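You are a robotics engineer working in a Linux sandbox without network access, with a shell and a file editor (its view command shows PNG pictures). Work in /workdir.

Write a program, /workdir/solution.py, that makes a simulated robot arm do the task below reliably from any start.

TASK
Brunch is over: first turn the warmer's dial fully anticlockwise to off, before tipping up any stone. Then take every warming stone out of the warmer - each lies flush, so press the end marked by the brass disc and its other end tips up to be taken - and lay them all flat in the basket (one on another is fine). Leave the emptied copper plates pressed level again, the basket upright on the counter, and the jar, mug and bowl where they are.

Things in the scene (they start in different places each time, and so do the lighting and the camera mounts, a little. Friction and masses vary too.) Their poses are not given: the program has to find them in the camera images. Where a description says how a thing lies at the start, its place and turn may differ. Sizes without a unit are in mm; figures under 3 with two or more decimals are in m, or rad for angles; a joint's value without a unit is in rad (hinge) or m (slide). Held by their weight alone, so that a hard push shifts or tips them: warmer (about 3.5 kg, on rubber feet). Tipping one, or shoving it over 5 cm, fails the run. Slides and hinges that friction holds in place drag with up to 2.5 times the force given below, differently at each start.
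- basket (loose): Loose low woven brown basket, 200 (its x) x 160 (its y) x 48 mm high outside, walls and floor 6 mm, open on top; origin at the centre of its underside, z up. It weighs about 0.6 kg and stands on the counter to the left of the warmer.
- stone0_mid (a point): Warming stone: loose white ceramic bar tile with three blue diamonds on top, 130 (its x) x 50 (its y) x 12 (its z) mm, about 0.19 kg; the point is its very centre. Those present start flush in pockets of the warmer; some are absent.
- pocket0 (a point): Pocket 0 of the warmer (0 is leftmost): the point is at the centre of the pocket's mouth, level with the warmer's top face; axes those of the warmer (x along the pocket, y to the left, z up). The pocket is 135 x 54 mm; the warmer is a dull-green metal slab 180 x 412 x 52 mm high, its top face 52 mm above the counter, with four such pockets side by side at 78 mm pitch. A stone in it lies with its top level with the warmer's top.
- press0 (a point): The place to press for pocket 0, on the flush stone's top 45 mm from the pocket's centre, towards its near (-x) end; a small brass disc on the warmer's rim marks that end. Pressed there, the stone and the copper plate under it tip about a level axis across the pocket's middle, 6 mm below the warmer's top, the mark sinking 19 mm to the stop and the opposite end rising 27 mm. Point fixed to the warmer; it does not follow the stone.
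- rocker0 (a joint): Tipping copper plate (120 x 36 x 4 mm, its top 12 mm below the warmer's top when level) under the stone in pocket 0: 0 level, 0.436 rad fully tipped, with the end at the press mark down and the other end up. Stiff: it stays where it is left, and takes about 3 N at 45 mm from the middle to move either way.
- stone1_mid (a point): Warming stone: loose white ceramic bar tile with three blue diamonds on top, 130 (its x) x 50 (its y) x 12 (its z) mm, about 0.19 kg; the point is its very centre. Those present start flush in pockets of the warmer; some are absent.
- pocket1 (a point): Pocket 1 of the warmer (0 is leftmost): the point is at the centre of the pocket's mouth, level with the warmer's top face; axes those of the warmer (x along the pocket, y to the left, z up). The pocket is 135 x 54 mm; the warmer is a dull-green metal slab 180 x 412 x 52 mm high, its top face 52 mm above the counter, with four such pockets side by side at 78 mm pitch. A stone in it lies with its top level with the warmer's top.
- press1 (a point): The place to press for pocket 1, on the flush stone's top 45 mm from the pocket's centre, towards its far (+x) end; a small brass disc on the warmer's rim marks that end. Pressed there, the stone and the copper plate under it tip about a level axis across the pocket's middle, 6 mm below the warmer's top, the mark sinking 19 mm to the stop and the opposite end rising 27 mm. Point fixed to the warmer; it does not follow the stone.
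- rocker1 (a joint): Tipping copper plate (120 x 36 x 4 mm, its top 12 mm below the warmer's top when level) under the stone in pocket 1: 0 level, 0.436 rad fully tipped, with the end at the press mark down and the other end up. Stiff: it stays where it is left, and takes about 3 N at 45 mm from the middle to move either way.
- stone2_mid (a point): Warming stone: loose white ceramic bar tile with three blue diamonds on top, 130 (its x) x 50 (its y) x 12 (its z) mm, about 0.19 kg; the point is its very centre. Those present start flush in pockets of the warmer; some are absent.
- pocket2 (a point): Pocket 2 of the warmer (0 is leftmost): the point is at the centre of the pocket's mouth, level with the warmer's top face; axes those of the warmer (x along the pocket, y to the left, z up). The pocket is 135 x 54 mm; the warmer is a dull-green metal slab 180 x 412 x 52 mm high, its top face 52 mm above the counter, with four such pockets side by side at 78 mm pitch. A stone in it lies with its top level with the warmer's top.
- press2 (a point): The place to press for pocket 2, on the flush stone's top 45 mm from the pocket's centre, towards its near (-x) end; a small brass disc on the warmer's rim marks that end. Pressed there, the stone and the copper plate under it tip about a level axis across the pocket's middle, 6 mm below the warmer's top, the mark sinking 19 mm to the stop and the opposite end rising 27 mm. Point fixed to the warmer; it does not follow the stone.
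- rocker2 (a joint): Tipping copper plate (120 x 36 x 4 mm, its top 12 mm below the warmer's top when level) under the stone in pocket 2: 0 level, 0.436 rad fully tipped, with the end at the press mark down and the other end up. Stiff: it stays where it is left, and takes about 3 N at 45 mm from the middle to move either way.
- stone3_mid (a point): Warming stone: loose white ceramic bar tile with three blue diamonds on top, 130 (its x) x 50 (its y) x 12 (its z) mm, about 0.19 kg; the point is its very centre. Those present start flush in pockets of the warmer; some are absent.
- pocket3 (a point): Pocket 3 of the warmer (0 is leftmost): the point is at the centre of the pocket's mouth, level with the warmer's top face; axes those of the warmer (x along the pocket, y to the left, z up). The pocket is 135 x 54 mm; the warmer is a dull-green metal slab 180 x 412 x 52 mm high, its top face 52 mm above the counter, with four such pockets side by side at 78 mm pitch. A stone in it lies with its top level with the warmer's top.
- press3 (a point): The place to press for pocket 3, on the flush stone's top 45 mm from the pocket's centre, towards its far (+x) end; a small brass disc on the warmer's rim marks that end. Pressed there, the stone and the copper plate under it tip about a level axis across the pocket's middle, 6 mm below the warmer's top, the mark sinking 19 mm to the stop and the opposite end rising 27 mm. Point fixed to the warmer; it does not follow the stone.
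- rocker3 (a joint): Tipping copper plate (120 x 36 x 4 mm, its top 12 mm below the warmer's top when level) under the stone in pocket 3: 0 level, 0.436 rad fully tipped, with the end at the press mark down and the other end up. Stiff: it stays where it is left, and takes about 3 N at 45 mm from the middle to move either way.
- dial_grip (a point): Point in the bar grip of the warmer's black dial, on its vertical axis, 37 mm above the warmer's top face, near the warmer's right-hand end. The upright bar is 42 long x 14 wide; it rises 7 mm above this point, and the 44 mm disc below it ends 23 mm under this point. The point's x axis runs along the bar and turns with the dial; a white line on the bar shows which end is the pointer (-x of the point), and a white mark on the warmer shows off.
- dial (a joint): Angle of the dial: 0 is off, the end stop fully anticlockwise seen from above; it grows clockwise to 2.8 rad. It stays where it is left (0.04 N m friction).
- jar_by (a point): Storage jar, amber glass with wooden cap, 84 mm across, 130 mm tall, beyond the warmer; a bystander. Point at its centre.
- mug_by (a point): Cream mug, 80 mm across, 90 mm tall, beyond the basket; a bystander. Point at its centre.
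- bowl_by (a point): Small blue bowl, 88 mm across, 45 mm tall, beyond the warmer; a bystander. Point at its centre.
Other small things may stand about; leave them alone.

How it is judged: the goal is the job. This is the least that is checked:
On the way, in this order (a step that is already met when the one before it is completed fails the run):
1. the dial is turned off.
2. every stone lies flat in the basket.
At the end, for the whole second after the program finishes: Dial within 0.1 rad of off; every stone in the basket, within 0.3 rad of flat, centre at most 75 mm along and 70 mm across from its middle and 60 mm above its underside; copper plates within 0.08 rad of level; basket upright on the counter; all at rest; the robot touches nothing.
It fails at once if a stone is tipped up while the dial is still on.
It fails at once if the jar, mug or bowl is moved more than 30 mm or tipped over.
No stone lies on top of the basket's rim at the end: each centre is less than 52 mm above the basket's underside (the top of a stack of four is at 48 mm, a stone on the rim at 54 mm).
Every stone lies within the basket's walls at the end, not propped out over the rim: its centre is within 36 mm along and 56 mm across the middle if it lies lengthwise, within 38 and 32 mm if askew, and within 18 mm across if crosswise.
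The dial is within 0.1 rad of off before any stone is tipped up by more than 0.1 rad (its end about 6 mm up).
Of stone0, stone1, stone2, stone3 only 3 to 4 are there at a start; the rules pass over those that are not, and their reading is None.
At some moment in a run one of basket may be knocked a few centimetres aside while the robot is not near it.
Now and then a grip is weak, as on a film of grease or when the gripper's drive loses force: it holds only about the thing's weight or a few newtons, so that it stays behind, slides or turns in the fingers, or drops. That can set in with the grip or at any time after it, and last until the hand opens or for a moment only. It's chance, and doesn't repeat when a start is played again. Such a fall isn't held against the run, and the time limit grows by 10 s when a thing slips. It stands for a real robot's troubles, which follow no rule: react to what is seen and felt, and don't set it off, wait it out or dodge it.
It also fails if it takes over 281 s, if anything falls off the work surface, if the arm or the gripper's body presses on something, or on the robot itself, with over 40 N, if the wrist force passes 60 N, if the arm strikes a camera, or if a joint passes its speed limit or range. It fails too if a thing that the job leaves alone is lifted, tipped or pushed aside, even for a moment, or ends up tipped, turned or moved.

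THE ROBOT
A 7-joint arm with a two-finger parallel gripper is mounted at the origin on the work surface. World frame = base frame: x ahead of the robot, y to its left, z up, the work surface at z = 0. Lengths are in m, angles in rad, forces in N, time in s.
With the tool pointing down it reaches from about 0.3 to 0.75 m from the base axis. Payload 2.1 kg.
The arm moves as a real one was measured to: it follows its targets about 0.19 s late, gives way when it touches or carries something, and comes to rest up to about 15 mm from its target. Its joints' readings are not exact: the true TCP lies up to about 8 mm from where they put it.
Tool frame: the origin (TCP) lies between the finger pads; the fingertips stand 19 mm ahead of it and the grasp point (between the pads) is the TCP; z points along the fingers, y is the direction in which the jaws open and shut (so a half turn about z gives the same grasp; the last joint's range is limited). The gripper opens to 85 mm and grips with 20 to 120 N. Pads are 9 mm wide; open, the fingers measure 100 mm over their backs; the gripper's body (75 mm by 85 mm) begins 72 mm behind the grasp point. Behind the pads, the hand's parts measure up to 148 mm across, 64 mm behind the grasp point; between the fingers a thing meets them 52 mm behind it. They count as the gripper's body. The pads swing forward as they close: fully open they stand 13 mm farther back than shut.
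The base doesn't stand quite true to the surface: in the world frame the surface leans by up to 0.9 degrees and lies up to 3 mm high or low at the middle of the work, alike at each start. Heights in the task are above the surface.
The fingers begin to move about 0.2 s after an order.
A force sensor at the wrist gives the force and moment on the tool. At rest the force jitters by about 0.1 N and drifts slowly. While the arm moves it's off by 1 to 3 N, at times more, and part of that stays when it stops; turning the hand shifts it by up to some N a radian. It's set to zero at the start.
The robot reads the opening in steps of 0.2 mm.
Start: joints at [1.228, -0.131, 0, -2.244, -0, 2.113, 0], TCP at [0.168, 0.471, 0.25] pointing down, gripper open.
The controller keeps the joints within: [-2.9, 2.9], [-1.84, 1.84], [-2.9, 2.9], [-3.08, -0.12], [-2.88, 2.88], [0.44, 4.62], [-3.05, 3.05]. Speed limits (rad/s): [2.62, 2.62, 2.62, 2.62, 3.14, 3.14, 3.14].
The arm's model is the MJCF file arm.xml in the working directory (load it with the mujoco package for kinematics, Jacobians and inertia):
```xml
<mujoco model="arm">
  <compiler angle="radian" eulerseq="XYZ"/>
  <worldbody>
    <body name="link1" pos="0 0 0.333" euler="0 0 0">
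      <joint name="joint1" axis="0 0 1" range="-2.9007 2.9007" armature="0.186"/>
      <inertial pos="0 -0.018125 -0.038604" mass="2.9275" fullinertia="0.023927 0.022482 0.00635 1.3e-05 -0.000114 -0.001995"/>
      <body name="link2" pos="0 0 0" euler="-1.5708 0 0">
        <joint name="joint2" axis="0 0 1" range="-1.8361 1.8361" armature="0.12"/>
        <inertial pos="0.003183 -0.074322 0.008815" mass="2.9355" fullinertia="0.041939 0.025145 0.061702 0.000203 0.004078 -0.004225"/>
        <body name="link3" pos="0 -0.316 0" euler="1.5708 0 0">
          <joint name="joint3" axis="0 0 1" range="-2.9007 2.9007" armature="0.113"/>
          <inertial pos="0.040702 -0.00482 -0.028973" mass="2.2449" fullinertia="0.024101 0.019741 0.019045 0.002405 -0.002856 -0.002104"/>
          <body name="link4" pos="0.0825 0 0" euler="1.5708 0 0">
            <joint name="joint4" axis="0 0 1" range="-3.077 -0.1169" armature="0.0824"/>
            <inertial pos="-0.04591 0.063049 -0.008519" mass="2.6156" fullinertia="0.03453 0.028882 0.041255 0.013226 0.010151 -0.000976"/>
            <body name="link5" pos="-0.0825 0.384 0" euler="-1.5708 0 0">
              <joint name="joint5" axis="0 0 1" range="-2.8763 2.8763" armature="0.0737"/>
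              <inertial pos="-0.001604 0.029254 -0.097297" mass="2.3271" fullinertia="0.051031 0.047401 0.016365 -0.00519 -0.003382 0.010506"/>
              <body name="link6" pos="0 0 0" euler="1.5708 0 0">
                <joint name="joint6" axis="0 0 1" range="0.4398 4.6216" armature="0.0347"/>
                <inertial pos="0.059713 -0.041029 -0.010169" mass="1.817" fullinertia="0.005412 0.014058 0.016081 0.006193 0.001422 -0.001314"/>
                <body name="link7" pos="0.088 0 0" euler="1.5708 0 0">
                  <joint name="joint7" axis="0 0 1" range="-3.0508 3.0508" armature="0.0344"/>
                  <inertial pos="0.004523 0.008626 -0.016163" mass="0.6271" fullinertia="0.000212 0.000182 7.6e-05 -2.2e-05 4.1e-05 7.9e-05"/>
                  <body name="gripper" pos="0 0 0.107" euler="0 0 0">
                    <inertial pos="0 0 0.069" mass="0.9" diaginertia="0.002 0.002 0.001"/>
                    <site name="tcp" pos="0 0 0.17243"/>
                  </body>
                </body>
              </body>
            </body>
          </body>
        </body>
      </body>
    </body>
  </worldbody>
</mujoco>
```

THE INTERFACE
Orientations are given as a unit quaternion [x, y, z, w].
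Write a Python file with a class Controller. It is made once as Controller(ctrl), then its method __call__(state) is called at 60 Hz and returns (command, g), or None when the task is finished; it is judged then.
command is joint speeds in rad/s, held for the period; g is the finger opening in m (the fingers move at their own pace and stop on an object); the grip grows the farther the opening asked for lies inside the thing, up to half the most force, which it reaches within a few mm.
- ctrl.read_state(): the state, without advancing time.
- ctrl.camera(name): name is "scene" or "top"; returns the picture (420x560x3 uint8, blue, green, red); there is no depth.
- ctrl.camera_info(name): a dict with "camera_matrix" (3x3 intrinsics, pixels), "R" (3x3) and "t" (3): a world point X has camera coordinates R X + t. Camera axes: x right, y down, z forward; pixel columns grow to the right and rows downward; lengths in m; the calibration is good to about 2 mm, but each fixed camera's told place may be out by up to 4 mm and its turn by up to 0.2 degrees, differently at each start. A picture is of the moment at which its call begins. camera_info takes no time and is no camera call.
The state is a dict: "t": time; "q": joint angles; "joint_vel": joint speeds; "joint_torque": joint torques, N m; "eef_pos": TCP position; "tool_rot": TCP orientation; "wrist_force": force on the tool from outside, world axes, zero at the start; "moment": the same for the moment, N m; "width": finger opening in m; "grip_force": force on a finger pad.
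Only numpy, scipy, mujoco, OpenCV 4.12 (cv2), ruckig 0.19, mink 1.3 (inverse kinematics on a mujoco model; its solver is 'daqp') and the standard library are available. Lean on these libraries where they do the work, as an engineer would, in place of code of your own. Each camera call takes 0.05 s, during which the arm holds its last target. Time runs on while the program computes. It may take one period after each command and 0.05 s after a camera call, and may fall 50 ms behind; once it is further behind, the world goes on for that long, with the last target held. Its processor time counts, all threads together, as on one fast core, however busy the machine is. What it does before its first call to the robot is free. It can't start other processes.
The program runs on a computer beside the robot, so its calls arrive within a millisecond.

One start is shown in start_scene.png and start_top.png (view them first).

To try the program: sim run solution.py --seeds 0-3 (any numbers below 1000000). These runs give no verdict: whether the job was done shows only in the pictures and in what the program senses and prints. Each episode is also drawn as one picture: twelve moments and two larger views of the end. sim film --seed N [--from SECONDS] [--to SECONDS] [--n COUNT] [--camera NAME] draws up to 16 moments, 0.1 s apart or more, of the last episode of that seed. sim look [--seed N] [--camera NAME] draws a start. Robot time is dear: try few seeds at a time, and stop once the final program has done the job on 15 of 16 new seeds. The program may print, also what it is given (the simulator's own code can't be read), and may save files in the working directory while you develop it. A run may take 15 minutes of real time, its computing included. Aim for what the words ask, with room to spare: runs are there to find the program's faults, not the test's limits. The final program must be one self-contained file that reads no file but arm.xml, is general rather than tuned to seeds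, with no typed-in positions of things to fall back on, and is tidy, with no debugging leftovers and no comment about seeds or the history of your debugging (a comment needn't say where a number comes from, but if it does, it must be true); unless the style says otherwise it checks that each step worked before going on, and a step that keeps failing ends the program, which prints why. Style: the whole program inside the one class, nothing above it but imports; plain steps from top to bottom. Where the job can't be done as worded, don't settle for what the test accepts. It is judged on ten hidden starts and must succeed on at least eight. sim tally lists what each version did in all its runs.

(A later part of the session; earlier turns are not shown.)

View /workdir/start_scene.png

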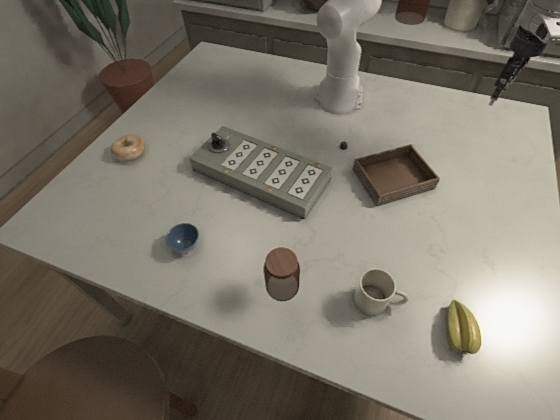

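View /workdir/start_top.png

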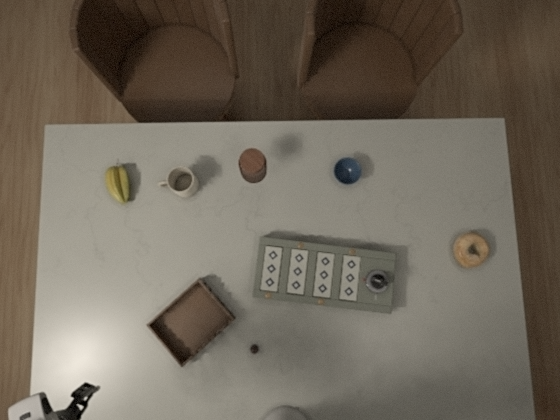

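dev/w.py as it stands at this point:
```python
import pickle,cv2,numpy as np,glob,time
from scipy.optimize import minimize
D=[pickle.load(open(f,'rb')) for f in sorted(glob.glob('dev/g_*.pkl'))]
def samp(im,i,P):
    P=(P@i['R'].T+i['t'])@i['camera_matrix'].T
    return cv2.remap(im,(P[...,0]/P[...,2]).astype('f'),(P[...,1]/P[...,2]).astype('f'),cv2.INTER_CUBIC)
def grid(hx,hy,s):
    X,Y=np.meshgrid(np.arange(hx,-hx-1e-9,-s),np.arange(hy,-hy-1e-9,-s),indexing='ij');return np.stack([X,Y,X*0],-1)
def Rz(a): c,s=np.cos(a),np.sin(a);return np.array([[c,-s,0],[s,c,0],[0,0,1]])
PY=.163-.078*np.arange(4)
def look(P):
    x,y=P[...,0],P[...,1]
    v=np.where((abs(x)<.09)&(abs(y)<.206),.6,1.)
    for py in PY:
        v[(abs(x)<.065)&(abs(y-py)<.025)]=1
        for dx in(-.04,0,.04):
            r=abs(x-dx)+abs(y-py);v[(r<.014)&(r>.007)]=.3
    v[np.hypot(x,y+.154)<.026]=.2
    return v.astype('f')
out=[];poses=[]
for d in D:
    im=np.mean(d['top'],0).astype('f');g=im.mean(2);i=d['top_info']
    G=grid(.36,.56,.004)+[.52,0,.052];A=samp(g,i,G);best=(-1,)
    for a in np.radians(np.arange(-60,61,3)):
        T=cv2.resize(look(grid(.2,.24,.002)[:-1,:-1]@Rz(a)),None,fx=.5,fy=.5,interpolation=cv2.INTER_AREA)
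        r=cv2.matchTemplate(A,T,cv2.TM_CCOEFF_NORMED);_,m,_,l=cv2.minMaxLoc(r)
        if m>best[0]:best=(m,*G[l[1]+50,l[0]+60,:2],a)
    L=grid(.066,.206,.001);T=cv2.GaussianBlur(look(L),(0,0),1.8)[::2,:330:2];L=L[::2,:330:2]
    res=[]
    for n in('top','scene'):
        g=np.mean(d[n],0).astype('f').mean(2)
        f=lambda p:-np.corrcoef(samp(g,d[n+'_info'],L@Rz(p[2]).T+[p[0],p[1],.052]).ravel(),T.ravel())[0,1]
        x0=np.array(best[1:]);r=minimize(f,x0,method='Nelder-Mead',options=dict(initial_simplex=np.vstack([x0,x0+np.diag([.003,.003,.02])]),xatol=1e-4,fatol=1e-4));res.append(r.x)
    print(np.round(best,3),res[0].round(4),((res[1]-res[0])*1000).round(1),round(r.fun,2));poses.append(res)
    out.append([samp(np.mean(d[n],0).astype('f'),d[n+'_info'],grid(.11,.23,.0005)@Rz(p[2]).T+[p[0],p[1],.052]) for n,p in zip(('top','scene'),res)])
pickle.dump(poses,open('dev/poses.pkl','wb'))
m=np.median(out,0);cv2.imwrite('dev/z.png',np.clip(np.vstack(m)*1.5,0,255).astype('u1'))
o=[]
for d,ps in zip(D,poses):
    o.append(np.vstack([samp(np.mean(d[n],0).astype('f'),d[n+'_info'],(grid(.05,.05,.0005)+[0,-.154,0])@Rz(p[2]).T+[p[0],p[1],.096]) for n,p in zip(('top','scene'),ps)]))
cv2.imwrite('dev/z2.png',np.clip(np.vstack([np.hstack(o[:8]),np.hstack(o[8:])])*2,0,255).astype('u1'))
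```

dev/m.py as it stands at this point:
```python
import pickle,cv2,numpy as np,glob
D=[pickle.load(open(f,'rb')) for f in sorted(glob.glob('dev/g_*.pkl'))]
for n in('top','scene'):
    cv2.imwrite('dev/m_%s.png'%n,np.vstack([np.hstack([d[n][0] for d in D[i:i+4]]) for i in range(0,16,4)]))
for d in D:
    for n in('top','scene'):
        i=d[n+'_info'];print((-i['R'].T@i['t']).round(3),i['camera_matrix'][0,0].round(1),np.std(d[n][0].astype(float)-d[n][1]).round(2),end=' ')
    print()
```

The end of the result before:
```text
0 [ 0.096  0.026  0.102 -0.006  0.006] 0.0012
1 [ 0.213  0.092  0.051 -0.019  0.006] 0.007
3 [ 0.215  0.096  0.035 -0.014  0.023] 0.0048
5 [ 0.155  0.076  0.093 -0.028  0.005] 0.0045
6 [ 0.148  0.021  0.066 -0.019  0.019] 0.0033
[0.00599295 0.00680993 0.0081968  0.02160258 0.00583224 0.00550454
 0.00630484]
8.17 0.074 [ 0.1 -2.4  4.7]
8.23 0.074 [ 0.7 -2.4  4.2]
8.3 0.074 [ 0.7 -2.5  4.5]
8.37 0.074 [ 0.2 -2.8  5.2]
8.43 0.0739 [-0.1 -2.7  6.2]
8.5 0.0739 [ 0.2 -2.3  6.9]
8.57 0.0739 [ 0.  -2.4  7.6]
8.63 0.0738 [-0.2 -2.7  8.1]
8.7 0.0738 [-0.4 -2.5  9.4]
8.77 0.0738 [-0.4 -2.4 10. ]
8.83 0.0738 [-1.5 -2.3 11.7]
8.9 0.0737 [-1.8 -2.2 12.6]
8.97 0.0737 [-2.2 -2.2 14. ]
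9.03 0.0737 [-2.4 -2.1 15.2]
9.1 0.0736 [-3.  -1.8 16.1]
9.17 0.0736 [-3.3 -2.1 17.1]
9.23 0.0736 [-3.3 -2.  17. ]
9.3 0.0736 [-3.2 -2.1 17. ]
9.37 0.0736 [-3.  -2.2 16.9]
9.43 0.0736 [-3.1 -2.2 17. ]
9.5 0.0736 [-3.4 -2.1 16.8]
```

```bash
cd /workdir; cat > solution.py <<'E'
import itertools
from collections import deque
from types import SimpleNamespace

import cv2
import mink
import mujoco
import numpy as np
from ruckig import InputParameter, Ruckig, Synchronization, Trajectory
from scipy.ndimage import map_coordinates
from scipy.optimize import least_squares, minimize
from scipy.spatial.transform import Rotation


class Controller:
    """Turns the warmer off, stacks its stones in the basket and levels the plates.

    A pose is [x, y, z, yaw, pitch, roll]; the hand points straight down at pitch = roll = 0.
    Steps that take time are generators that yield one joint-speed command per period.
    """

    DT = 1 / 60
    CAMERAS = ("top", "scene")
    TRIES = 3

    # The warmer, in its own frame (origin in the middle of its top face).
    WARMER_HALF = np.array([0.090, 0.206])
    WARMER_HEIGHT = 0.052
    POCKET_Y = 0.163 - 0.078 * np.arange(4)
    PRESS_SIDE = (-1, 1, -1, 1)
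    PIVOT_DEPTH = 0.006
    PLATE_DEPTH = 0.012
    TIP_ANGLE = 0.436
    DIAL_Y = -0.152
    DIAL_HEIGHT = 0.044

    STONE_HALF = np.array([0.065, 0.025, 0.006])
    DIAMOND_PITCH = 0.040
    BASKET_HALF = np.array([0.100, 0.080])
    BASKET_HEIGHT = 0.048
    BASKET_WALL = 0.006

    FINGER_HALF_WIDTH = 0.0045
    TRAVEL_HEIGHT = 0.175

    # Which pose axes the servo holds; on the others the arm is left to give way.
    FIRM = np.ones(6)
    SOFT_Z = np.array([1, 1, 0, 1, 1, 1])
    SOFT_XY = np.array([0, 0, 1, 1, 1, 1])
    SOFT_XY_YAW = np.array([0, 0, 1, 0, 1, 1])

    def __init__(self, ctrl):
        self.ctrl = ctrl
        self.model = mujoco.MjModel.from_xml_path("arm.xml")
        self.arm = mink.Configuration(self.model)
        self.hand_task = mink.FrameTask("tcp", "site", position_cost=1.0, orientation_cost=0.5)
        self.posture_task = mink.PostureTask(self.model, cost=[0, 0, 0.004, 0, 0.004, 0, 0])
        self.posture_task.set_target(np.zeros(7))
        self.limits = [
            mink.ConfigurationLimit(self.model, min_distance_from_limits=0.03),
            mink.VelocityLimit(self.model, {f"joint{n}": 1.9 for n in range(1, 8)}),
        ]
        self.face = self.grid(0.062, 0.022, 0.002).reshape(-1, 3)
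        self.face_pattern = self.normalised(self.diamond_pattern(self.face))
        self.camera_shift = {name: np.zeros(3) for name in self.CAMERAS}
        self.offset = np.zeros(3)           # arm's readings minus what the cameras see, at the warmer
        self.basket_offset = np.zeros(2)    # what has to be added to that at the basket
        self.wrenches = deque(maxlen=30)
        self.opening = 0.085
        self.steps = self.job()

    def __call__(self, state):
        self.state = state
        self.wrenches.append(np.r_[state["wrist_force"], state["moment"]])
        try:
            return next(self.steps), self.opening
        except StopIteration:
            return None
        except RuntimeError as reason:
            print(f"Stopped: {reason}")
            return None

    # ------------------------------------------------------------------ the job

    def job(self):
        self.start_servo()
        self.photograph(4)
        self.find_warmer()
        self.find_basket()
        self.stones = self.find_stones()
        total = sum(stone.place == "flush" for stone in self.stones)

        yield from self.turn_dial_off()

        self.tipped = set()
        failures = 0
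        while True:
            waiting = [stone for stone in self.stones if stone.place != "basket"]
            strays = [stone for stone in waiting if stone.place != "flush"]
            if not strays:
                yield from self.level_plates()
            if not waiting:
                break
            stone = (strays or waiting)[0]
            grip = yield from self.take(stone)
            aim = (yield from self.lay_in_basket(grip)) if grip else None
            yield from self.survey()
            if aim is not None and self.check_landing(aim):
                failures = 0
            else:
                failures += 1
                print(f"A stone ({stone.place}) did not reach the basket; looking again.")
            if failures > self.TRIES:
                raise RuntimeError("a stone could not be brought to the basket")

        yield from self.survey()
        print(f"Done: dial off, {total} stones in the basket, plates level.")

    def survey(self):
        """Moves the arm out of both cameras' way and finds the basket and the stones."""
        yield from self.travel(self.lookout, settle=False)
        yield from self.wait(0.3)
        self.photograph(3)
        self.find_basket()
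        self.stones = self.find_stones()

    def turn_dial_off(self):
        for _ in range(self.TRIES):
            stopped = yield from self.turn_dial(self.find_dial_angle())
            yield from self.survey()
            if stopped and abs(self.find_dial_angle()) < 0.25:
                return
            print("The dial is not off yet; turning it again.")
        raise RuntimeError("the dial could not be turned off")

    def turn_dial(self, angle):
        """Grips the bar and turns it anticlockwise; says whether the end stop was felt."""
        grip_point = self.on_warmer(0, self.DIAL_Y, self.DIAL_HEIGHT - 0.002)
        off = self.wrist_friendly(self.warmer[3] - angle / 2, grip_point, np.pi) + angle / 2
        pose = np.r_[grip_point, off - angle, 0, 0]
        self.opening = 0.060
        yield from self.travel(self.raised(pose, 0.030))
        stopped = False
        if not (yield from self.descend(pose[2], 8.0)):
            yield from self.settle()
            zero = self.wrench(15)
            if (yield from self.close_on(0.014)):
                gripped = self.pose()
                speed = 0.0
                while not stopped and self.pose()[3] < off + 0.25 and self.ref[3] < off + 0.6:
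                    speed = min(speed + 2 * self.DT, 0.7 if self.ref[3] < off - 0.15 else 0.25)
                    self.ref[3] += speed * self.DT
                    self.give_way(zero, 3.5)
                    yield self.servo(self.SOFT_XY_YAW)
                    stopped = zero[5] - self.wrench(4)[5] > 0.35
                stopped = stopped and self.pose()[3] > off - 0.15
                self.ref[3] = self.pose()[3]
                for _ in range(25):
                    self.give_way(zero, 3.0)
                    yield self.servo(self.SOFT_XY_YAW)
                if stopped:
                    self.learn_offset(grip_point, [gripped, self.pose()])
        yield from self.let_go(0.050)
        return stopped

    def take(self, stone):
        """Lifts a stone; returns how it sits in the hand, or None if it isn't held."""
        if stone.place == "flush" and not (yield from self.tip_up(stone.pocket)):
            return None
        if stone.place in ("flush", "tipped"):
            return (yield from self.take_from_pocket(stone.pocket))
        return (yield from self.take_stray(stone))

    def tip_up(self, pocket):
        """Presses the marked end to the stop. The touch also tells where the warmer really is."""
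        side, reach = self.PRESS_SIDE[pocket], 0.045
        self.tipped.add(pocket)
        spot = self.on_warmer(side * reach, self.POCKET_Y[pocket], 0)
        touch, bottom = yield from self.poke(spot, 0.012, 14.0)
        depth = touch - bottom
        if not 0.011 < depth < 0.027:
            return False
        pressed_at = (depth + 0.0006) / np.tan(self.TIP_ANGLE) + self.FINGER_HALF_WIDTH
        self.offset[2] += touch - spot[2]
        self.offset -= 0.7 * side * (pressed_at - reach) * self.rotation(self.warmer)[:, 0]
        return True

    def take_from_pocket(self, pocket):
        side = self.PRESS_SIDE[pocket]
        centre = self.on_warmer(0, self.POCKET_Y[pocket], -self.PIVOT_DEPTH)
        stone = np.r_[centre, self.warmer[3], side * self.TIP_ANGLE, 0]
        pose = self.grasp_pose(stone, -side * 0.040)
        self.opening = 0.076
        yield from self.travel(self.raised(pose, 0.030))
        if (yield from self.descend(pose[2], 5.0)):
            yield from self.let_go(self.opening)
            return None
        yield from self.settle()
        grip = yield from self.grip_and_lift(stone, 0.052)
        if grip:
            self.offset += 0.7 * grip.sidestep
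        return grip

    def take_stray(self, stone):
        raise RuntimeError("stray")

    def grip_and_lift(self, stone, lift):
        open_pose = self.pose()
        if (yield from self.close_on(2 * self.STONE_HALF[1])):
            hand = self.pose()
            across = self.rotation(hand)[:, 1]
            sidestep = across * (across @ (hand[:3] - open_pose[:3]))
            centre = self.rotation(hand).T @ (stone[:3] + sidestep - hand[:3])
            yield from self.move(self.raised(hand, lift), speed=0.08)
            yield from self.wait(0.3)
            if self.holding():
                return SimpleNamespace(centre=centre, pitch=hand[4] - stone[4], sidestep=sidestep)
        yield from self.let_go(0.076)
        return None

    def lay_in_basket(self, grip):
        """Carries the held stone over and sets it down; returns where, or None if it was lost."""
        for _ in range(self.TRIES):
            self.photograph(1)
            before = self.basket
            self.find_basket(nearby=True)
            arrived = _ > 0 and np.abs(self.basket - before)[:2].max() < 0.006
            if arrived:
                break
            aim = self.choose_spot()
            pose = np.r_[0, 0, 0, self.wrist_friendly(aim[3], aim, np.pi), grip.pitch, 0]
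            pose[:3] = aim[:3] + self.offset + np.r_[self.basket_offset, 0] - self.rotation(pose) @ grip.centre
            over = np.r_[pose[:2], self.ref[2], pose[3:]]
            yield from self.move(over, speed=0.25, bow=0.2 * (_ == 0), until=lambda: not self.holding())
            yield from self.settle()
            if not self.holding():
                yield from self.let_go(0.066)
                return None
        yield from self.move(self.raised(pose, 0.020), speed=0.10)
        yield from self.settle(0.003)
        yield from self.descend(pose[2] - 0.030, 4.0)
        yield from self.let_go(0.066)
        return aim

    def choose_spot(self):
        """The pose for the next stone: lengthwise, on the pile, or beside a pile that hugs a wall."""
        pile = [stone for stone in self.stones if stone.place == "basket"]
        spot = np.array([0, 0, self.BASKET_WALL + self.STONE_HALF[2]])
        if pile:
            top = max(pile, key=lambda stone: stone.in_basket[2]).in_basket
            inward = top[:2] - np.clip(top[:2], -0.004, 0.004)
            spot = np.r_[np.clip(inward, -0.018, 0.018), top[2] + 2 * self.STONE_HALF[2]]
            if abs(top[1]) > 0.033:
                spot[1] = top[1] - np.sign(top[1]) * 0.057
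        return np.r_[self.to_world(self.basket, spot), self.basket[3:]]

    def check_landing(self, aim):
        """Says whether the basket holds a stone near the aim, and aims the next one better."""
        misses = [stone.pose[:2] - aim[:2] for stone in self.stones if stone.place == "basket"]
        if not misses:
            return False
        miss = min(misses, key=np.linalg.norm)
        if np.linalg.norm(miss) < 0.012:
            self.basket_offset -= 0.7 * miss
        return True

    def level_plates(self):
        """Presses the raised end of each emptied plate down to its stop."""
        occupied = {stone.pocket for stone in self.stones}
        for pocket in sorted(self.tipped - occupied):
            for attempt in range(self.TRIES):
                spot = self.on_warmer(-self.PRESS_SIDE[pocket] * 0.043, self.POCKET_Y[pocket], 0)
                _, bottom = yield from self.poke(spot, 0.022, 15.0 + 4 * attempt)
                if abs(spot[2] - bottom - self.PLATE_DEPTH) < 0.003:
                    break
            else:
                raise RuntimeError(f"plate {pocket} could not be pressed level")
            self.tipped.remove(pocket)

    # ------------------------------------------------------------------ hand skills

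    def poke(self, spot, clearance, force):
        """Presses down with shut fingers; returns the tips' height at first touch and at the end."""
        tips = self.tip_reach(0)
        pose = np.r_[spot + [0, 0, tips], self.warmer[3], 0, 0]
        self.opening = 0.0
        yield from self.travel(self.raised(pose, clearance))
        zero, touch = self.wrench(15)[2], None
        while self.wrench(4)[2] - zero < force and self.ref[2] > pose[2] - 0.080:
            self.ref[2] -= (0.020 if touch is None else 0.035) * self.DT
            yield self.servo(self.SOFT_Z)
            if touch is None and self.wrench(2)[2] - zero > 1.5:
                touch = self.pose()[2]
        yield from self.wait(0.25, self.SOFT_Z)
        bottom = self.pose()[2]
        yield from self.move(self.raised(pose, 0.045), firm=self.SOFT_Z)
        return (bottom if touch is None else touch) - tips, bottom - tips

    def descend(self, height, force):
        """Goes straight down to a height; says whether something was met on the way."""
        zero = self.wrench(15)[2]
        goal = np.r_[self.ref[:2], height, self.ref[3:]]
        met = yield from self.move(goal, speed=0.03, until=lambda: self.wrench(3)[2] - zero > force)
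        if met:
            self.ref[2] = self.pose()[2]
        return met

    def close_on(self, width):
        """Closes slowly while the hand centres itself; says whether that width is gripped."""
        zero = self.wrench(15)
        while self.opening > width - 0.004:
            self.opening -= 0.030 * self.DT
            self.give_way(zero, 1.0)
            yield self.servo(self.SOFT_XY)
        self.opening = max(width - 0.020, 0.0)
        for _ in range(45):
            self.give_way(zero, 1.0)
            yield self.servo(self.SOFT_XY)
        self.adopt_position()
        return abs(self.state["width"] - width) < 0.005

    def let_go(self, opening):
        """Opens the fingers and rises clear."""
        self.opening = opening
        yield from self.wait(0.6, np.zeros(6))
        self.adopt_position()
        yield from self.move(np.r_[self.ref[:2], max(self.ref[2] + 0.02, 0.125), self.ref[3:]])

    def holding(self):
        return abs(self.state["width"] - 2 * self.STONE_HALF[1]) < 0.006

    def grasp_pose(self, stone, along):
        """The hand's pose for gripping a stone across its width, as square to it as reach allows."""
        tips = self.to_world(stone, [along, 0, -self.STONE_HALF[2] - 0.001])
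        for lean in np.linspace(np.clip(stone[4], -0.5, 0.5), 0, 6):
            pose = np.r_[tips, stone[3], lean, 0]
            up = self.rotation(pose)[:, 2]
            pose[:3] += self.tip_reach(2 * self.STONE_HALF[1]) * up
            if np.linalg.norm((pose[:3] + 0.28 * up)[:2]) < 0.75:
                break
        return pose

    def learn_offset(self, seen, gripping_poses):
        """Each grip centres the hand across the jaws, which shows how far off the cameras are."""
        across = np.array([self.rotation(pose)[:2, 1] for pose in gripping_poses])
        errors = [a @ (pose[:2] - seen[:2]) for a, pose in zip(across, gripping_poses)]
        self.offset[:2] += np.linalg.solve(across.T @ across + 0.1 * np.eye(2), across.T @ errors)

    @staticmethod
    def tip_reach(width):
        """How far the fingertips stand ahead of the TCP: they swing back as they open."""
        return 0.019 - 0.013 * (width / 0.085) ** 2.6

    @staticmethod
    def wrist_friendly(yaw, position, period):
        """The equivalent yaw that keeps the last joint nearest the middle of its range."""
        bearing = np.arctan2(position[1], position[0])
        return bearing + (yaw - bearing + period / 2) % period - period / 2

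    # ------------------------------------------------------------------ arm motion

    def start_servo(self):
        self.arm.update(self.state["q"])
        self.ref = np.zeros(6)
        self.ref = self.pose()
        self.lookout = self.ref.copy()
        self.delayed = deque([self.ref.copy()] * 5, maxlen=5)
        self.expected = self.ref.copy()
        self.error = np.zeros(6)
        self.trim = np.zeros(6)

    def pose(self):
        hand = Rotation.from_quat(self.state["tool_rot"]) * Rotation.from_rotvec([np.pi, 0, 0])
        angles = hand.as_euler("ZYX")
        angles[0] = self.ref[3] + (angles[0] - self.ref[3] + np.pi) % (2 * np.pi) - np.pi
        return np.r_[self.state["eef_pos"], angles]

    def wrench(self, samples):
        return np.mean(list(self.wrenches)[-samples:], axis=0)

    def servo(self, firm=FIRM):
        """One period of following self.ref. A PI trim takes out the joints' friction and sag."""
        scale = np.array([1, 1, 1, 4, 4, 4])
        self.delayed.append(self.ref.copy())
        self.expected += (self.delayed[0] - self.expected) * self.DT / 0.12
        error = self.expected - self.pose()
        rate = 4 * np.clip(error, -0.006 * scale, 0.006 * scale) + 6 * np.clip(error, -0.001 * scale, 0.001 * scale)
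        self.trim += firm * (0.7 * (error - self.error) + rate * self.DT)
        self.trim = np.clip(self.trim, -0.03 * scale, 0.03 * scale)
        self.error = error

        target = self.ref + self.trim
        turn = mink.SO3.from_matrix(self.rotation(target) @ np.diag([1, -1, -1]))
        self.hand_task.set_target(mink.SE3.from_rotation_and_translation(turn, target[:3]))
        speeds = mink.solve_ik(self.arm, [self.hand_task, self.posture_task], self.DT, "daqp",
                               damping=3e-4, limits=self.limits)
        self.arm.integrate_inplace(speeds, self.DT)
        return speeds

    def give_way(self, zero, dead_band):
        """Shifts the reference with the sideways force on the hand."""
        push = (self.wrench(3) - zero)[:2]
        size = np.linalg.norm(push)
        if size > dead_band:
            self.ref[:2] += push / size * min(0.0025 * (size - dead_band), 0.03) * self.DT

    def adopt_position(self):
        """Takes the place the hand has given way to as the reference, without a jump in the target."""
        here = self.pose()
        self.trim[:2] += self.ref[:2] - here[:2]
        self.ref[:2] = self.expected[:2] = here[:2]
        self.error[:2] = 0
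        self.delayed.extend([self.ref.copy()] * 5)

    def move(self, goal, speed=0.2, firm=FIRM, bow=0.0, until=None):
        """Moves in a line, or bowed towards the base; says whether `until` cut the move short."""
        start = self.ref.copy()
        request = InputParameter(6)
        request.current_position, request.target_position = start, goal
        request.max_velocity = [speed] * 3 + [1.3, 0.7, 0.7]
        request.max_acceleration = [0.8] * 3 + [3.0] * 3
        request.max_jerk = [5.0] * 3 + [20.0] * 3
        request.synchronization = Synchronization.Phase
        path = Trajectory(6)
        Ruckig(6).calculate(request, path)
        length = np.linalg.norm(goal[:2] - start[:2]) + 1e-9
        middle = (goal[:2] + start[:2]) / 2
        radius = np.linalg.norm(middle)
        bulge = -middle / radius * np.clip(radius - 0.45, 0, bow * length)
        for t in np.arange(self.DT, path.duration + self.DT, self.DT):
            self.ref = np.array(path.at_time(min(t, path.duration))[0])
            self.ref[:2] += bulge * np.sin(np.pi * np.linalg.norm(self.ref[:2] - start[:2]) / length)
            yield self.servo(firm)
            if until and until():
                return True
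        return False

    def travel(self, goal, settle=True):
        """Goes to a pose from above; a long way is made over the top of everything."""
        far = np.linalg.norm(goal[:2] - self.ref[:2]) > 0.16
        height = self.TRAVEL_HEIGHT if far else max(self.ref[2], goal[2])
        if self.ref[2] < height:
            yield from self.move(np.r_[self.ref[:2], height, self.ref[3:]], speed=0.3)
        yield from self.move(np.r_[goal[:2], max(height, goal[2]), goal[3:]], speed=0.4)
        yield from self.move(goal)
        if settle:
            yield from self.settle()

    def settle(self, tolerance=0.0012):
        """Waits until the hand has come to rest at the reference."""
        calm = 0
        for _ in range(120):
            yield self.servo()
            error = np.abs(self.ref - self.pose())
            calm = calm + 1 if error[:3].max() < tolerance and error[3:].max() < 0.015 else 0
            if calm >= 12:
                return

    def wait(self, seconds, firm=FIRM):
        for _ in range(round(seconds / self.DT)):
            yield self.servo(firm)

    # ------------------------------------------------------------------ seeing

    def photograph(self, frames):
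        self.views = {}
        for name in self.CAMERAS:
            colour = np.mean([self.ctrl.camera(name) for _ in range(frames)], axis=0, dtype=np.float32)
            smooth = cv2.GaussianBlur(colour, (0, 0), 0.6) + 4
            self.views[name] = SimpleNamespace(
                info=self.ctrl.camera_info(name), grey=colour @ np.float32([0.2, 0.5, 0.3]),
                red=colour[..., 2], warmth=np.log(smooth[..., 2] / smooth[..., 0]))

    def project(self, name, points):
        info = self.views[name].info
        pixels = ((points + self.camera_shift[name]) @ info["R"].T + info["t"]) @ info["camera_matrix"].T
        return pixels[..., :2] / pixels[..., 2:]

    def sample(self, name, channel, points):
        """What a camera shows at world points."""
        return self.read(getattr(self.views[name], channel), self.project(name, points))

    @staticmethod
    def read(image, pixels):
        return map_coordinates(image, [pixels[..., 1], pixels[..., 0]], order=1, mode="nearest")

    def along_sight(self, point, height):
        """The point at another height that the top camera sees in the same place."""
        info = self.views["top"].info
        eye = -info["R"].T @ info["t"] - self.camera_shift["top"]
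        return eye + (point - eye) * (height - eye[2]) / (point[2] - eye[2])

    def workspace(self, height, step):
        """A grid of points over the part of the counter in front of the arm."""
        return self.grid(0.37, 0.62, step) + [0.47, 0, height]

    def diamond_pattern(self, points):
        """The brightness of a stone's top face, as blurred as the cameras show it."""
        along = np.abs((points[..., 0] + self.DIAMOND_PITCH / 2) % self.DIAMOND_PITCH - self.DIAMOND_PITCH / 2)
        radius = np.hypot(along, 0.001) + np.hypot(points[..., 1], 0.001)
        return -np.exp(-0.5 * ((radius - 0.0105) / 0.003) ** 2)

    def face_misfit(self, name, pose):
        seen = self.sample(name, "grey", self.to_world(pose, self.face + [0, 0, self.STONE_HALF[2]]))
        return self.normalised(seen) - self.face_pattern

    def face_match(self, name, pose):
        """Correlation between the picture and a stone at that pose."""
        return 1 - np.sum(self.face_misfit(name, pose) ** 2) / 2

    def find_diamond_rows(self):
        """Rows of three evenly spaced diamonds in the top picture, as pairs of end points."""
        points = self.workspace(self.WARMER_HEIGHT, 0.002)
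        radius = np.linalg.norm(self.grid(0.016, 0.016, 0.002), axis=-1)
        ring = -np.exp(-0.5 * ((radius - 0.0082) / 0.003) ** 2).astype(np.float32)
        picture = self.sample("top", "grey", points)
        match = cv2.matchTemplate(picture, ring, cv2.TM_CCOEFF_NORMED)
        contrast = cv2.matchTemplate(picture, ring, cv2.TM_CCOEFF)
        peaks = (match > 0.55) & (contrast > 200) & (match == cv2.dilate(match, np.ones((9, 9))))
        diamonds = points[8:-8, 8:-8][peaks]
        return [(a, b) for a, b in itertools.combinations(diamonds, 2)
                if 0.045 < np.linalg.norm(a - b) < 0.090
                and np.linalg.norm(diamonds - (a + b) / 2, axis=1).min() < 0.004]

    def find_warmer(self):
        """Fits the warmer to its stones, and makes the two cameras agree about it."""
        def pockets(warmer):
            return [np.r_[self.to_world(warmer, [0, y, -self.STONE_HALF[2]]), warmer[3:]] for y in self.POCKET_Y]

        def plausibility(warmer):
            dial = self.to_world(warmer, self.grid(0.010, 0.010, 0.002) + [0, self.DIAL_Y, 0.02])
            darkness = 1 - self.sample("top", "red", dial).mean() / np.median(self.views["top"].red)
            return darkness + sum(max(self.face_match("top", pose), 0) for pose in pockets(warmer))

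        def full(xy_yaw):
            return np.r_[xy_yaw[:2], self.WARMER_HEIGHT, xy_yaw[2], 0, 0]

        def fit(name, guess, present):
            def misfit(xy_yaw):
                return np.concatenate([self.face_misfit(name, pockets(full(xy_yaw))[k]) for k in present])
            starts = [guess + [dx, dy, 0] for dx in np.linspace(-0.012, 0.012, 7) for dy in np.linspace(-0.012, 0.012, 7)]
            start = min(starts, key=lambda xy_yaw: np.sum(misfit(xy_yaw) ** 2))
            return least_squares(misfit, start, x_scale=[1, 1, 10], max_nfev=15).x

        guesses = []
        for a, b in self.find_diamond_rows():
            yaw = self.wrist_friendly(np.arctan2(*(b - a)[1::-1]), [1, 0], np.pi)
            for y, turn in itertools.product(self.POCKET_Y, (-0.03, 0, 0.03)):
                stone = np.r_[(a + b) / 2, yaw + turn, 0, 0]
                guesses.append(np.r_[self.to_world(stone, [0, -y, 0]), stone[3:]])
        if not guesses:
            raise RuntimeError("no stones were seen, so the warmer was not found")
        guess = max(guesses, key=plausibility)
        present = [k for k, pose in enumerate(pockets(guess)) if self.face_match("top", pose) > 0.4]
        if len(present) < 2:
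            raise RuntimeError("the warmer was not found")
        fits = {name: fit(name, guess[[0, 1, 3]], present) for name in self.CAMERAS}
        self.warmer = full(np.mean(list(fits.values()), axis=0))
        self.camera_shift = {name: np.r_[fits[name][:2] - self.warmer[:2], 0] for name in self.CAMERAS}

    def find_dial_angle(self):
        """The dial's angle, from the white line on its black bar."""
        bar = self.grid(0.018, 0.004, 0.001).reshape(-1, 3)
        line = self.normalised(np.exp(-0.5 * (bar[:, 1] / 0.002) ** 2) / (1 + np.exp((bar[:, 0] + 0.002) / 0.0015)))
        axis = self.to_world(self.warmer, [0, self.DIAL_Y, self.DIAL_HEIGHT])
        slack = self.grid(0.002, 0.002, 0.001).reshape(-1, 1, 3)

        def match(angle):
            points = self.to_world(np.r_[axis, self.warmer[3] - angle, 0, 0], bar) + slack
            return sum((self.normalised(self.sample(name, "grey", points)) @ line).max() for name in self.CAMERAS)

        return max(np.arange(-0.3, 3.0, 0.03), key=match)

    def find_basket(self, nearby=False):
        """Fits the basket's outline to the brown in both pictures; the arm may hide part of it."""
        for name, view in self.views.items():
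            counter = np.median(self.sample(name, "warmth", self.workspace(0, 0.02)))
            view.brown = np.clip((view.warmth - counter - 0.05) / 0.25, 0, 1)

        points = self.workspace(self.BASKET_HEIGHT, 0.004)
        yaws = np.arange(0, np.pi, 0.06)
        if nearby:
            points = self.grid(0.24, 0.24, 0.004) + np.r_[self.basket[:2], self.BASKET_HEIGHT]
            yaws = self.basket[3] + np.arange(-0.48, 0.5, 0.06)
        brown = sum(self.sample(name, "brown", points) for name in self.CAMERAS)
        patch = self.grid(0.14, 0.14, 0.004)
        best, guess = -np.inf, None
        for yaw in yaws:
            outside = (np.abs(patch @ self.rotation([0, 0, 0, yaw, 0, 0]))[..., :2] - self.BASKET_HALF).max(axis=-1)
            rim = -np.tanh(outside / 0.003) * (np.abs(outside) < 0.012)
            match = cv2.matchTemplate(brown, rim.astype(np.float32), cv2.TM_CCORR)
            _, score, _, (column, row) = cv2.minMaxLoc(match)
            if score > best:
                best, guess = score, np.r_[points[row + 35, column + 35, :2], yaw]

        corners = np.array([np.r_[self.BASKET_HALF * signs, z] for z in (0, self.BASKET_HEIGHT)
                            for signs in itertools.product((-1, 1), repeat=2)])

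        def edge_contrast(xy_yaw):
            total = 0
            for name, view in self.views.items():
                pixels = self.project(name, self.to_world(np.r_[xy_yaw[:2], 0, xy_yaw[2], 0, 0], corners))
                hull = pixels[cv2.convexHull(pixels.astype(np.float32), returnPoints=False)[:, 0]]
                edges = np.roll(hull, -1, axis=0) - hull
                lengths = np.linalg.norm(edges, axis=1, keepdims=True)
                outward = edges[:, ::-1] * [1, -1] / lengths
                border = hull + np.linspace(0.05, 0.95, 20)[:, None, None] * edges
                step = self.read(view.brown, border - outward) - self.read(view.brown, border + outward)
                total += step.mean(axis=0) @ lengths[:, 0] / lengths.sum()
            return total / 2

        simplex = np.vstack([guess, guess + np.diag([0.004, 0.004, 0.04])])
        fit = minimize(lambda xy_yaw: -edge_contrast(xy_yaw), guess, method="Nelder-Mead",
                       options={"initial_simplex": simplex, "xatol": 5e-4, "fatol": 1e-2})
        self.basket_contrast = -fit.fun
        if -fit.fun > 0.25:
            self.basket = np.r_[fit.x[:2], 0, fit.x[2], 0, 0]
        elif not nearby:
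            raise RuntimeError("the basket was not found")

    def find_stones(self):
        """Every stone whose diamonds show, with its pose and the kind of place it is in."""
        stones = []
        for a, b in self.find_diamond_rows():
            guesses = []
            for height, rise in itertools.product(np.arange(0.010, 0.095, 0.004), np.arange(-0.032, 0.033, 0.008)):
                ends = self.along_sight(a, height - rise), self.along_sight(b, height + rise)
                span = ends[1] - ends[0]
                if abs(np.linalg.norm(span) - 2 * self.DIAMOND_PITCH) < 0.007:
                    pose = np.r_[np.mean(ends, axis=0), np.arctan2(span[1], span[0]),
                                 -np.arctan2(span[2], np.linalg.norm(span[:2])), 0]
                    guesses.append(np.r_[self.to_world(pose, [0, 0, -self.STONE_HALF[2]]), pose[3:]])
            if not guesses:
                continue
            guess = max(guesses, key=lambda pose: self.face_match("scene", pose))
            if self.face_match("top", guess) < 0.4:
                continue
            pose = least_squares(lambda pose: np.concatenate([self.face_misfit(name, pose) for name in self.CAMERAS]),
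                                 guess, x_scale=[1, 1, 1, 20, 20, 100], max_nfev=10).x
            if self.face_match("top", pose) > 0.6:
                stones.append(self.classified(pose))
        return sorted(stones, key=lambda stone: -stone.on_warmer[1])

    def classified(self, pose):
        stone = SimpleNamespace(pose=pose, place="stray", pocket=None,
                                on_warmer=self.to_local(self.warmer, pose[:3]),
                                in_basket=self.to_local(self.basket, pose[:3]))
        pocket = int(np.argmin(np.abs(self.POCKET_Y - stone.on_warmer[1])))
        away = np.abs(stone.on_warmer - [0, self.POCKET_Y[pocket], -self.PIVOT_DEPTH])
        axis = self.rotation(self.warmer).T @ self.rotation(pose)[:, 0]
        ends = self.to_local(self.basket, self.to_world(pose, np.outer([-1, 1], [self.STONE_HALF[0], 0, 0])))
        if np.all(away < [0.012, 0.006, 0.006]) and abs(axis[1]) < 0.08:
            stone.pocket = pocket
            stone.place = "tipped" if abs(axis[2]) > 0.35 else "flush"
        elif np.all(np.abs(ends[:, :2]) < self.BASKET_HALF - 0.003) and abs(pose[4]) < 0.22 and abs(pose[5]) < 0.26:
            stone.place = "basket"
        return stone

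    # ------------------------------------------------------------------ geometry

    def on_warmer(self, x, y, z):
        """A point of the warmer, where the arm's readings will have it."""
        return self.to_world(self.warmer, [x, y, z]) + self.offset

    @staticmethod
    def rotation(pose):
        return Rotation.from_euler("ZYX", pose[3:]).as_matrix()

    def to_world(self, pose, points):
        return np.asarray(points) @ self.rotation(pose).T + pose[:3]

    def to_local(self, pose, points):
        return (points - pose[:3]) @ self.rotation(pose)

    @staticmethod
    def raised(pose, height):
        return pose + [0, 0, height, 0, 0, 0]

    @staticmethod
    def grid(half_x, half_y, step):
        x, y = np.meshgrid(np.arange(-half_x, half_x + step / 2, step),
                           np.arange(-half_y, half_y + step / 2, step), indexing="ij")
        return np.stack([x, y, np.zeros_like(x)], axis=-1)

    @staticmethod
    def normalised(values):
        values = values - values.mean(axis=-1, keepdims=True)
        return values / (np.linalg.norm(values, axis=-1, keepdims=True) + 1e-9)
E
cat > dev/off.py <<'E'
import sys;sys.path.insert(0,'.')
import pickle,cv2,numpy as np,glob,time
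from solution import Controller
np.set_printoptions(precision=3,suppress=True,linewidth=200)
class Fake:
    def __init__(s,d):s.d=d;s.k=0
    def camera(s,n):s.k+=1;return s.d[n][s.k%len(s.d[n])]
    def camera_info(s,n):return s.d[n+'_info']
if __name__=='__main__':
  o=[];b=[];W=[]
  for f in sorted(glob.glob('dev/g_*.pkl')):
    c=Controller(Fake(pickle.load(open(f,'rb'))));T=[time.time()]
    c.photograph(4);c.find_warmer();T+=[time.time()];c.find_basket();T+=[time.time()];S=c.find_stones();T+=[time.time()];a=c.find_dial_angle();T+=[time.time()]
    print(c.warmer[[0,1,3]],c.camera_shift['top'][:2]*1e3,c.basket[[0,1,3]],round(c.basket_contrast,2),'dial %.2f'%a,np.diff(T).round(2),len(c.find_diamond_rows()))
    print('    ',[(s.place,s.pocket,'%.0f'%(s.on_warmer[2]*1e3),'%.2f %.2f m%.2f %.2f'%(*s.pose[4:],c.face_match('top',s.pose),c.face_match('scene',s.pose))) for s in S])
    ax=c.to_world(c.warmer,[0,c.DIAL_Y,c.DIAL_HEIGHT])
    o.append(np.vstack([c.sample(n,'grey',c.to_world(np.r_[ax,c.warmer[3]-a,0,0],c.grid(.03,.03,.0005))) for n in c.CAMERAS]))
    im=np.vstack([c.sample(n,'grey',c.to_world(c.basket,c.grid(.12,.12,.002)+[0,0,.048])) for n in c.CAMERAS])
    for k in(0,121):cv2.rectangle(im,(20,10+k),(100,110+k),200,1)
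    b.append(im);W.append((c.warmer,c.basket))
  pickle.dump(W,open('dev/W.pkl','wb'))
  cv2.imwrite('dev/z.png',cv2.convertScaleAbs(np.vstack([np.hstack(o),np.hstack(b)]),alpha=1.6))
E
OMP_NUM_THREADS=1 python dev/off.py
```

View /workdir/dev/z.png

```text
[ 0.479 -0.111 -0.452] [5.461 1.658] [0.513 0.387 1.59 ] 0.45 dial 1.89 [0.26 0.05 0.14 0.09] 4
     [('flush', 0, '-6', '0.02 0.00 m0.95 0.96'), ('flush', 1, '-6', '0.00 0.00 m0.97 0.96'), ('flush', 2, '-6', '0.01 0.02 m0.97 0.96'), ('flush', 3, '-5', '0.01 0.00 m0.97 0.95')]
[ 0.604 -0.153  0.268] [-2.993  2.268] [0.525 0.401 1.537] 0.55 dial 2.55 [0.24 0.05 0.14 0.09] 4
     [('flush', 0, '-5', '-0.01 0.00 m0.97 0.97'), ('flush', 1, '-6', '-0.00 0.01 m0.96 0.97'), ('flush', 2, '-6', '-0.01 0.02 m0.97 0.98'), ('flush', 3, '-7', '-0.01 0.01 m0.97 0.97')]
[ 0.533 -0.203 -0.554] [ 1.874 -2.346] [0.344 0.395 0.078] 0.5 dial 1.98 [0.24 0.05 0.15 0.09] 4
     [('flush', 0, '-5', '0.00 0.01 m0.96 0.96'), ('flush', 1, '-6', '-0.00 0.02 m0.97 0.96'), ('flush', 2, '-6', '0.00 0.01 m0.96 0.95'), ('flush', 3, '-7', '0.00 0.02 m0.97 0.95')]
[ 0.512 -0.23   0.036] [-0.218 -1.479] [0.379 0.464 1.784] 0.49 dial 2.22 [0.21 0.05 0.1  0.1 ] 3
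     [('flush', 0, '-6', '-0.00 0.00 m0.97 0.95'), ('flush', 2, '-6', '0.00 0.01 m0.97 0.96'), ('flush', 3, '-6', '0.00 0.00 m0.97 0.96')]
[ 0.572 -0.04  -0.17 ] [ 0.109 -0.175] [0.45  0.336 2.728] 0.45 dial 2.55 [0.25 0.05 0.14 0.1 ] 4
     [('flush', 0, '-5', '0.01 0.00 m0.95 0.96'), ('flush', 1, '-6', '0.01 0.01 m0.96 0.97'), ('flush', 2, '-6', '0.01 0.01 m0.97 0.97'), ('flush', 3, '-6', '0.01 0.01 m0.97 0.96')]
[ 0.557 -0.15  -0.559] [-0.744  1.158] [0.571 0.227 1.678] 0.54 dial 1.92 [0.2  0.05 0.11 0.09] 3
     [('flush', 0, '-6', '0.01 -0.00 m0.83 0.88'), ('flush', 1, '-6', '0.01 0.00 m0.97 0.97'), ('flush', 3, '-5', '0.01 0.01 m0.97 0.96')]
[ 0.635 -0.112 -0.032] [ 0.65  -1.086] [0.336 0.292 1.845] 0.39 dial 1.80 [0.2  0.05 0.15 0.09] 4
     [('flush', 0, '-6', '0.00 0.00 m0.97 0.98'), ('stray', None, '-6', '-0.02 0.01 m0.67 0.47'), ('flush', 1, '-6', '0.01 0.00 m0.97 0.98'), ('flush', 3, '-6', '0.01 0.01 m0.97 0.97')]
[ 0.473 -0.174 -0.239] [-1.84  -0.779] [0.487 0.263 2.618] 0.44 dial 1.92 [0.21 0.06 0.11 0.1 ] 3
     [('flush', 1, '-6', '-0.00 0.00 m0.97 0.96'), ('flush', 2, '-6', '-0.00 0.01 m0.97 0.96'), ('flush', 3, '-6', '-0.00 0.00 m0.96 0.93')]
[ 0.479 -0.069  0.009] [-1.443 -0.705] [0.358 0.361 2.085] 0.39 dial 2.10 [0.21 0.05 0.16 0.1 ] 5
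     [('flush', 0, '-5', '0.00 0.01 m0.90 0.93'), ('flush', 1, '-6', '0.00 -0.00 m0.94 0.94'), ('flush', 2, '-6', '0.00 0.01 m0.96 0.96')]
[ 0.586 -0.192 -0.263] [ 2.908 -0.786] [0.515 0.406 2.165] 0.54 dial 1.65 [0.24 0.05 0.15 0.09] 4
     [('flush', 0, '-5', '0.00 0.00 m0.96 0.97'), ('flush', 1, '-6', '0.00 0.01 m0.97 0.97'), ('flush', 2, '-6', '0.00 0.01 m0.97 0.96'), ('flush', 3, '-7', '-0.00 0.01 m0.97 0.96')]
[ 0.537 -0.114 -0.371] [-0.896 -1.646] [0.383 0.433 0.346] 0.37 dial 1.71 [0.18 0.05 0.11 0.09] 3
     [('flush', 0, '-6', '0.00 0.00 m0.97 0.97'), ('flush', 1, '-6', '0.00 0.00 m0.96 0.97'), ('flush', 2, '-6', '0.01 0.00 m0.97 0.96')]
[ 0.503 -0.073 -0.409] [-1.004  0.689] [0.382 0.403 0.774] 0.56 dial 1.71 [0.16 0.05 0.11 0.09] 3
     [('flush', 0, '-6', '0.00 0.00 m0.97 0.97'), ('flush', 2, '-6', '0.00 0.00 m0.97 0.95'), ('flush', 3, '-6', '0.00 0.01 m0.97 0.96')]
[ 0.578 -0.063 -0.026] [-1.383  0.396] [0.575 0.324 1.463] 0.56 dial 2.37 [0.21 0.05 0.13 0.09] 4
     [('flush', 0, '-6', '-0.00 0.01 m0.96 0.96'), ('flush', 1, '-6', '-0.00 0.00 m0.95 0.96'), ('flush', 2, '-6', '-0.00 0.01 m0.96 0.96'), ('flush', 3, '-6', '-0.00 -0.00 m0.97 0.96')]
[ 0.622 -0.023  0.074] [2.277 0.318] [0.416 0.309 0.163] 0.48 dial 1.56 [0.24 0.05 0.2  0.09] 7
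     [('flush', 1, '-6', '0.00 0.00 m0.97 0.97'), ('flush', 2, '-6', '0.00 0.00 m0.97 0.97'), ('flush', 3, '-6', '-0.00 0.00 m0.97 0.95')]
[ 0.618 -0.103  0.23 ] [-0.551  0.463] [0.518 0.462 0.727] 0.37 dial 1.74 [0.19 0.05 0.11 0.09] 3
     [('flush', 0, '-6', '-0.00 0.00 m0.96 0.97'), ('flush', 1, '-6', '-0.00 0.00 m0.95 0.97'), ('flush', 3, '-6', '-0.00 0.01 m0.96 0.97')]
[ 0.642 -0.145 -0.249] [-1.266  0.041] [0.393 0.271 1.658] 0.48 dial 1.92 [0.2  0.05 0.11 0.09] 3
     [('flush', 0, '-5', '0.00 0.00 m0.97 0.98'), ('flush', 1, '-6', '0.00 -0.00 m0.97 0.97'), ('flush', 2, '-6', '0.00 0.01 m0.97 0.97')]
```

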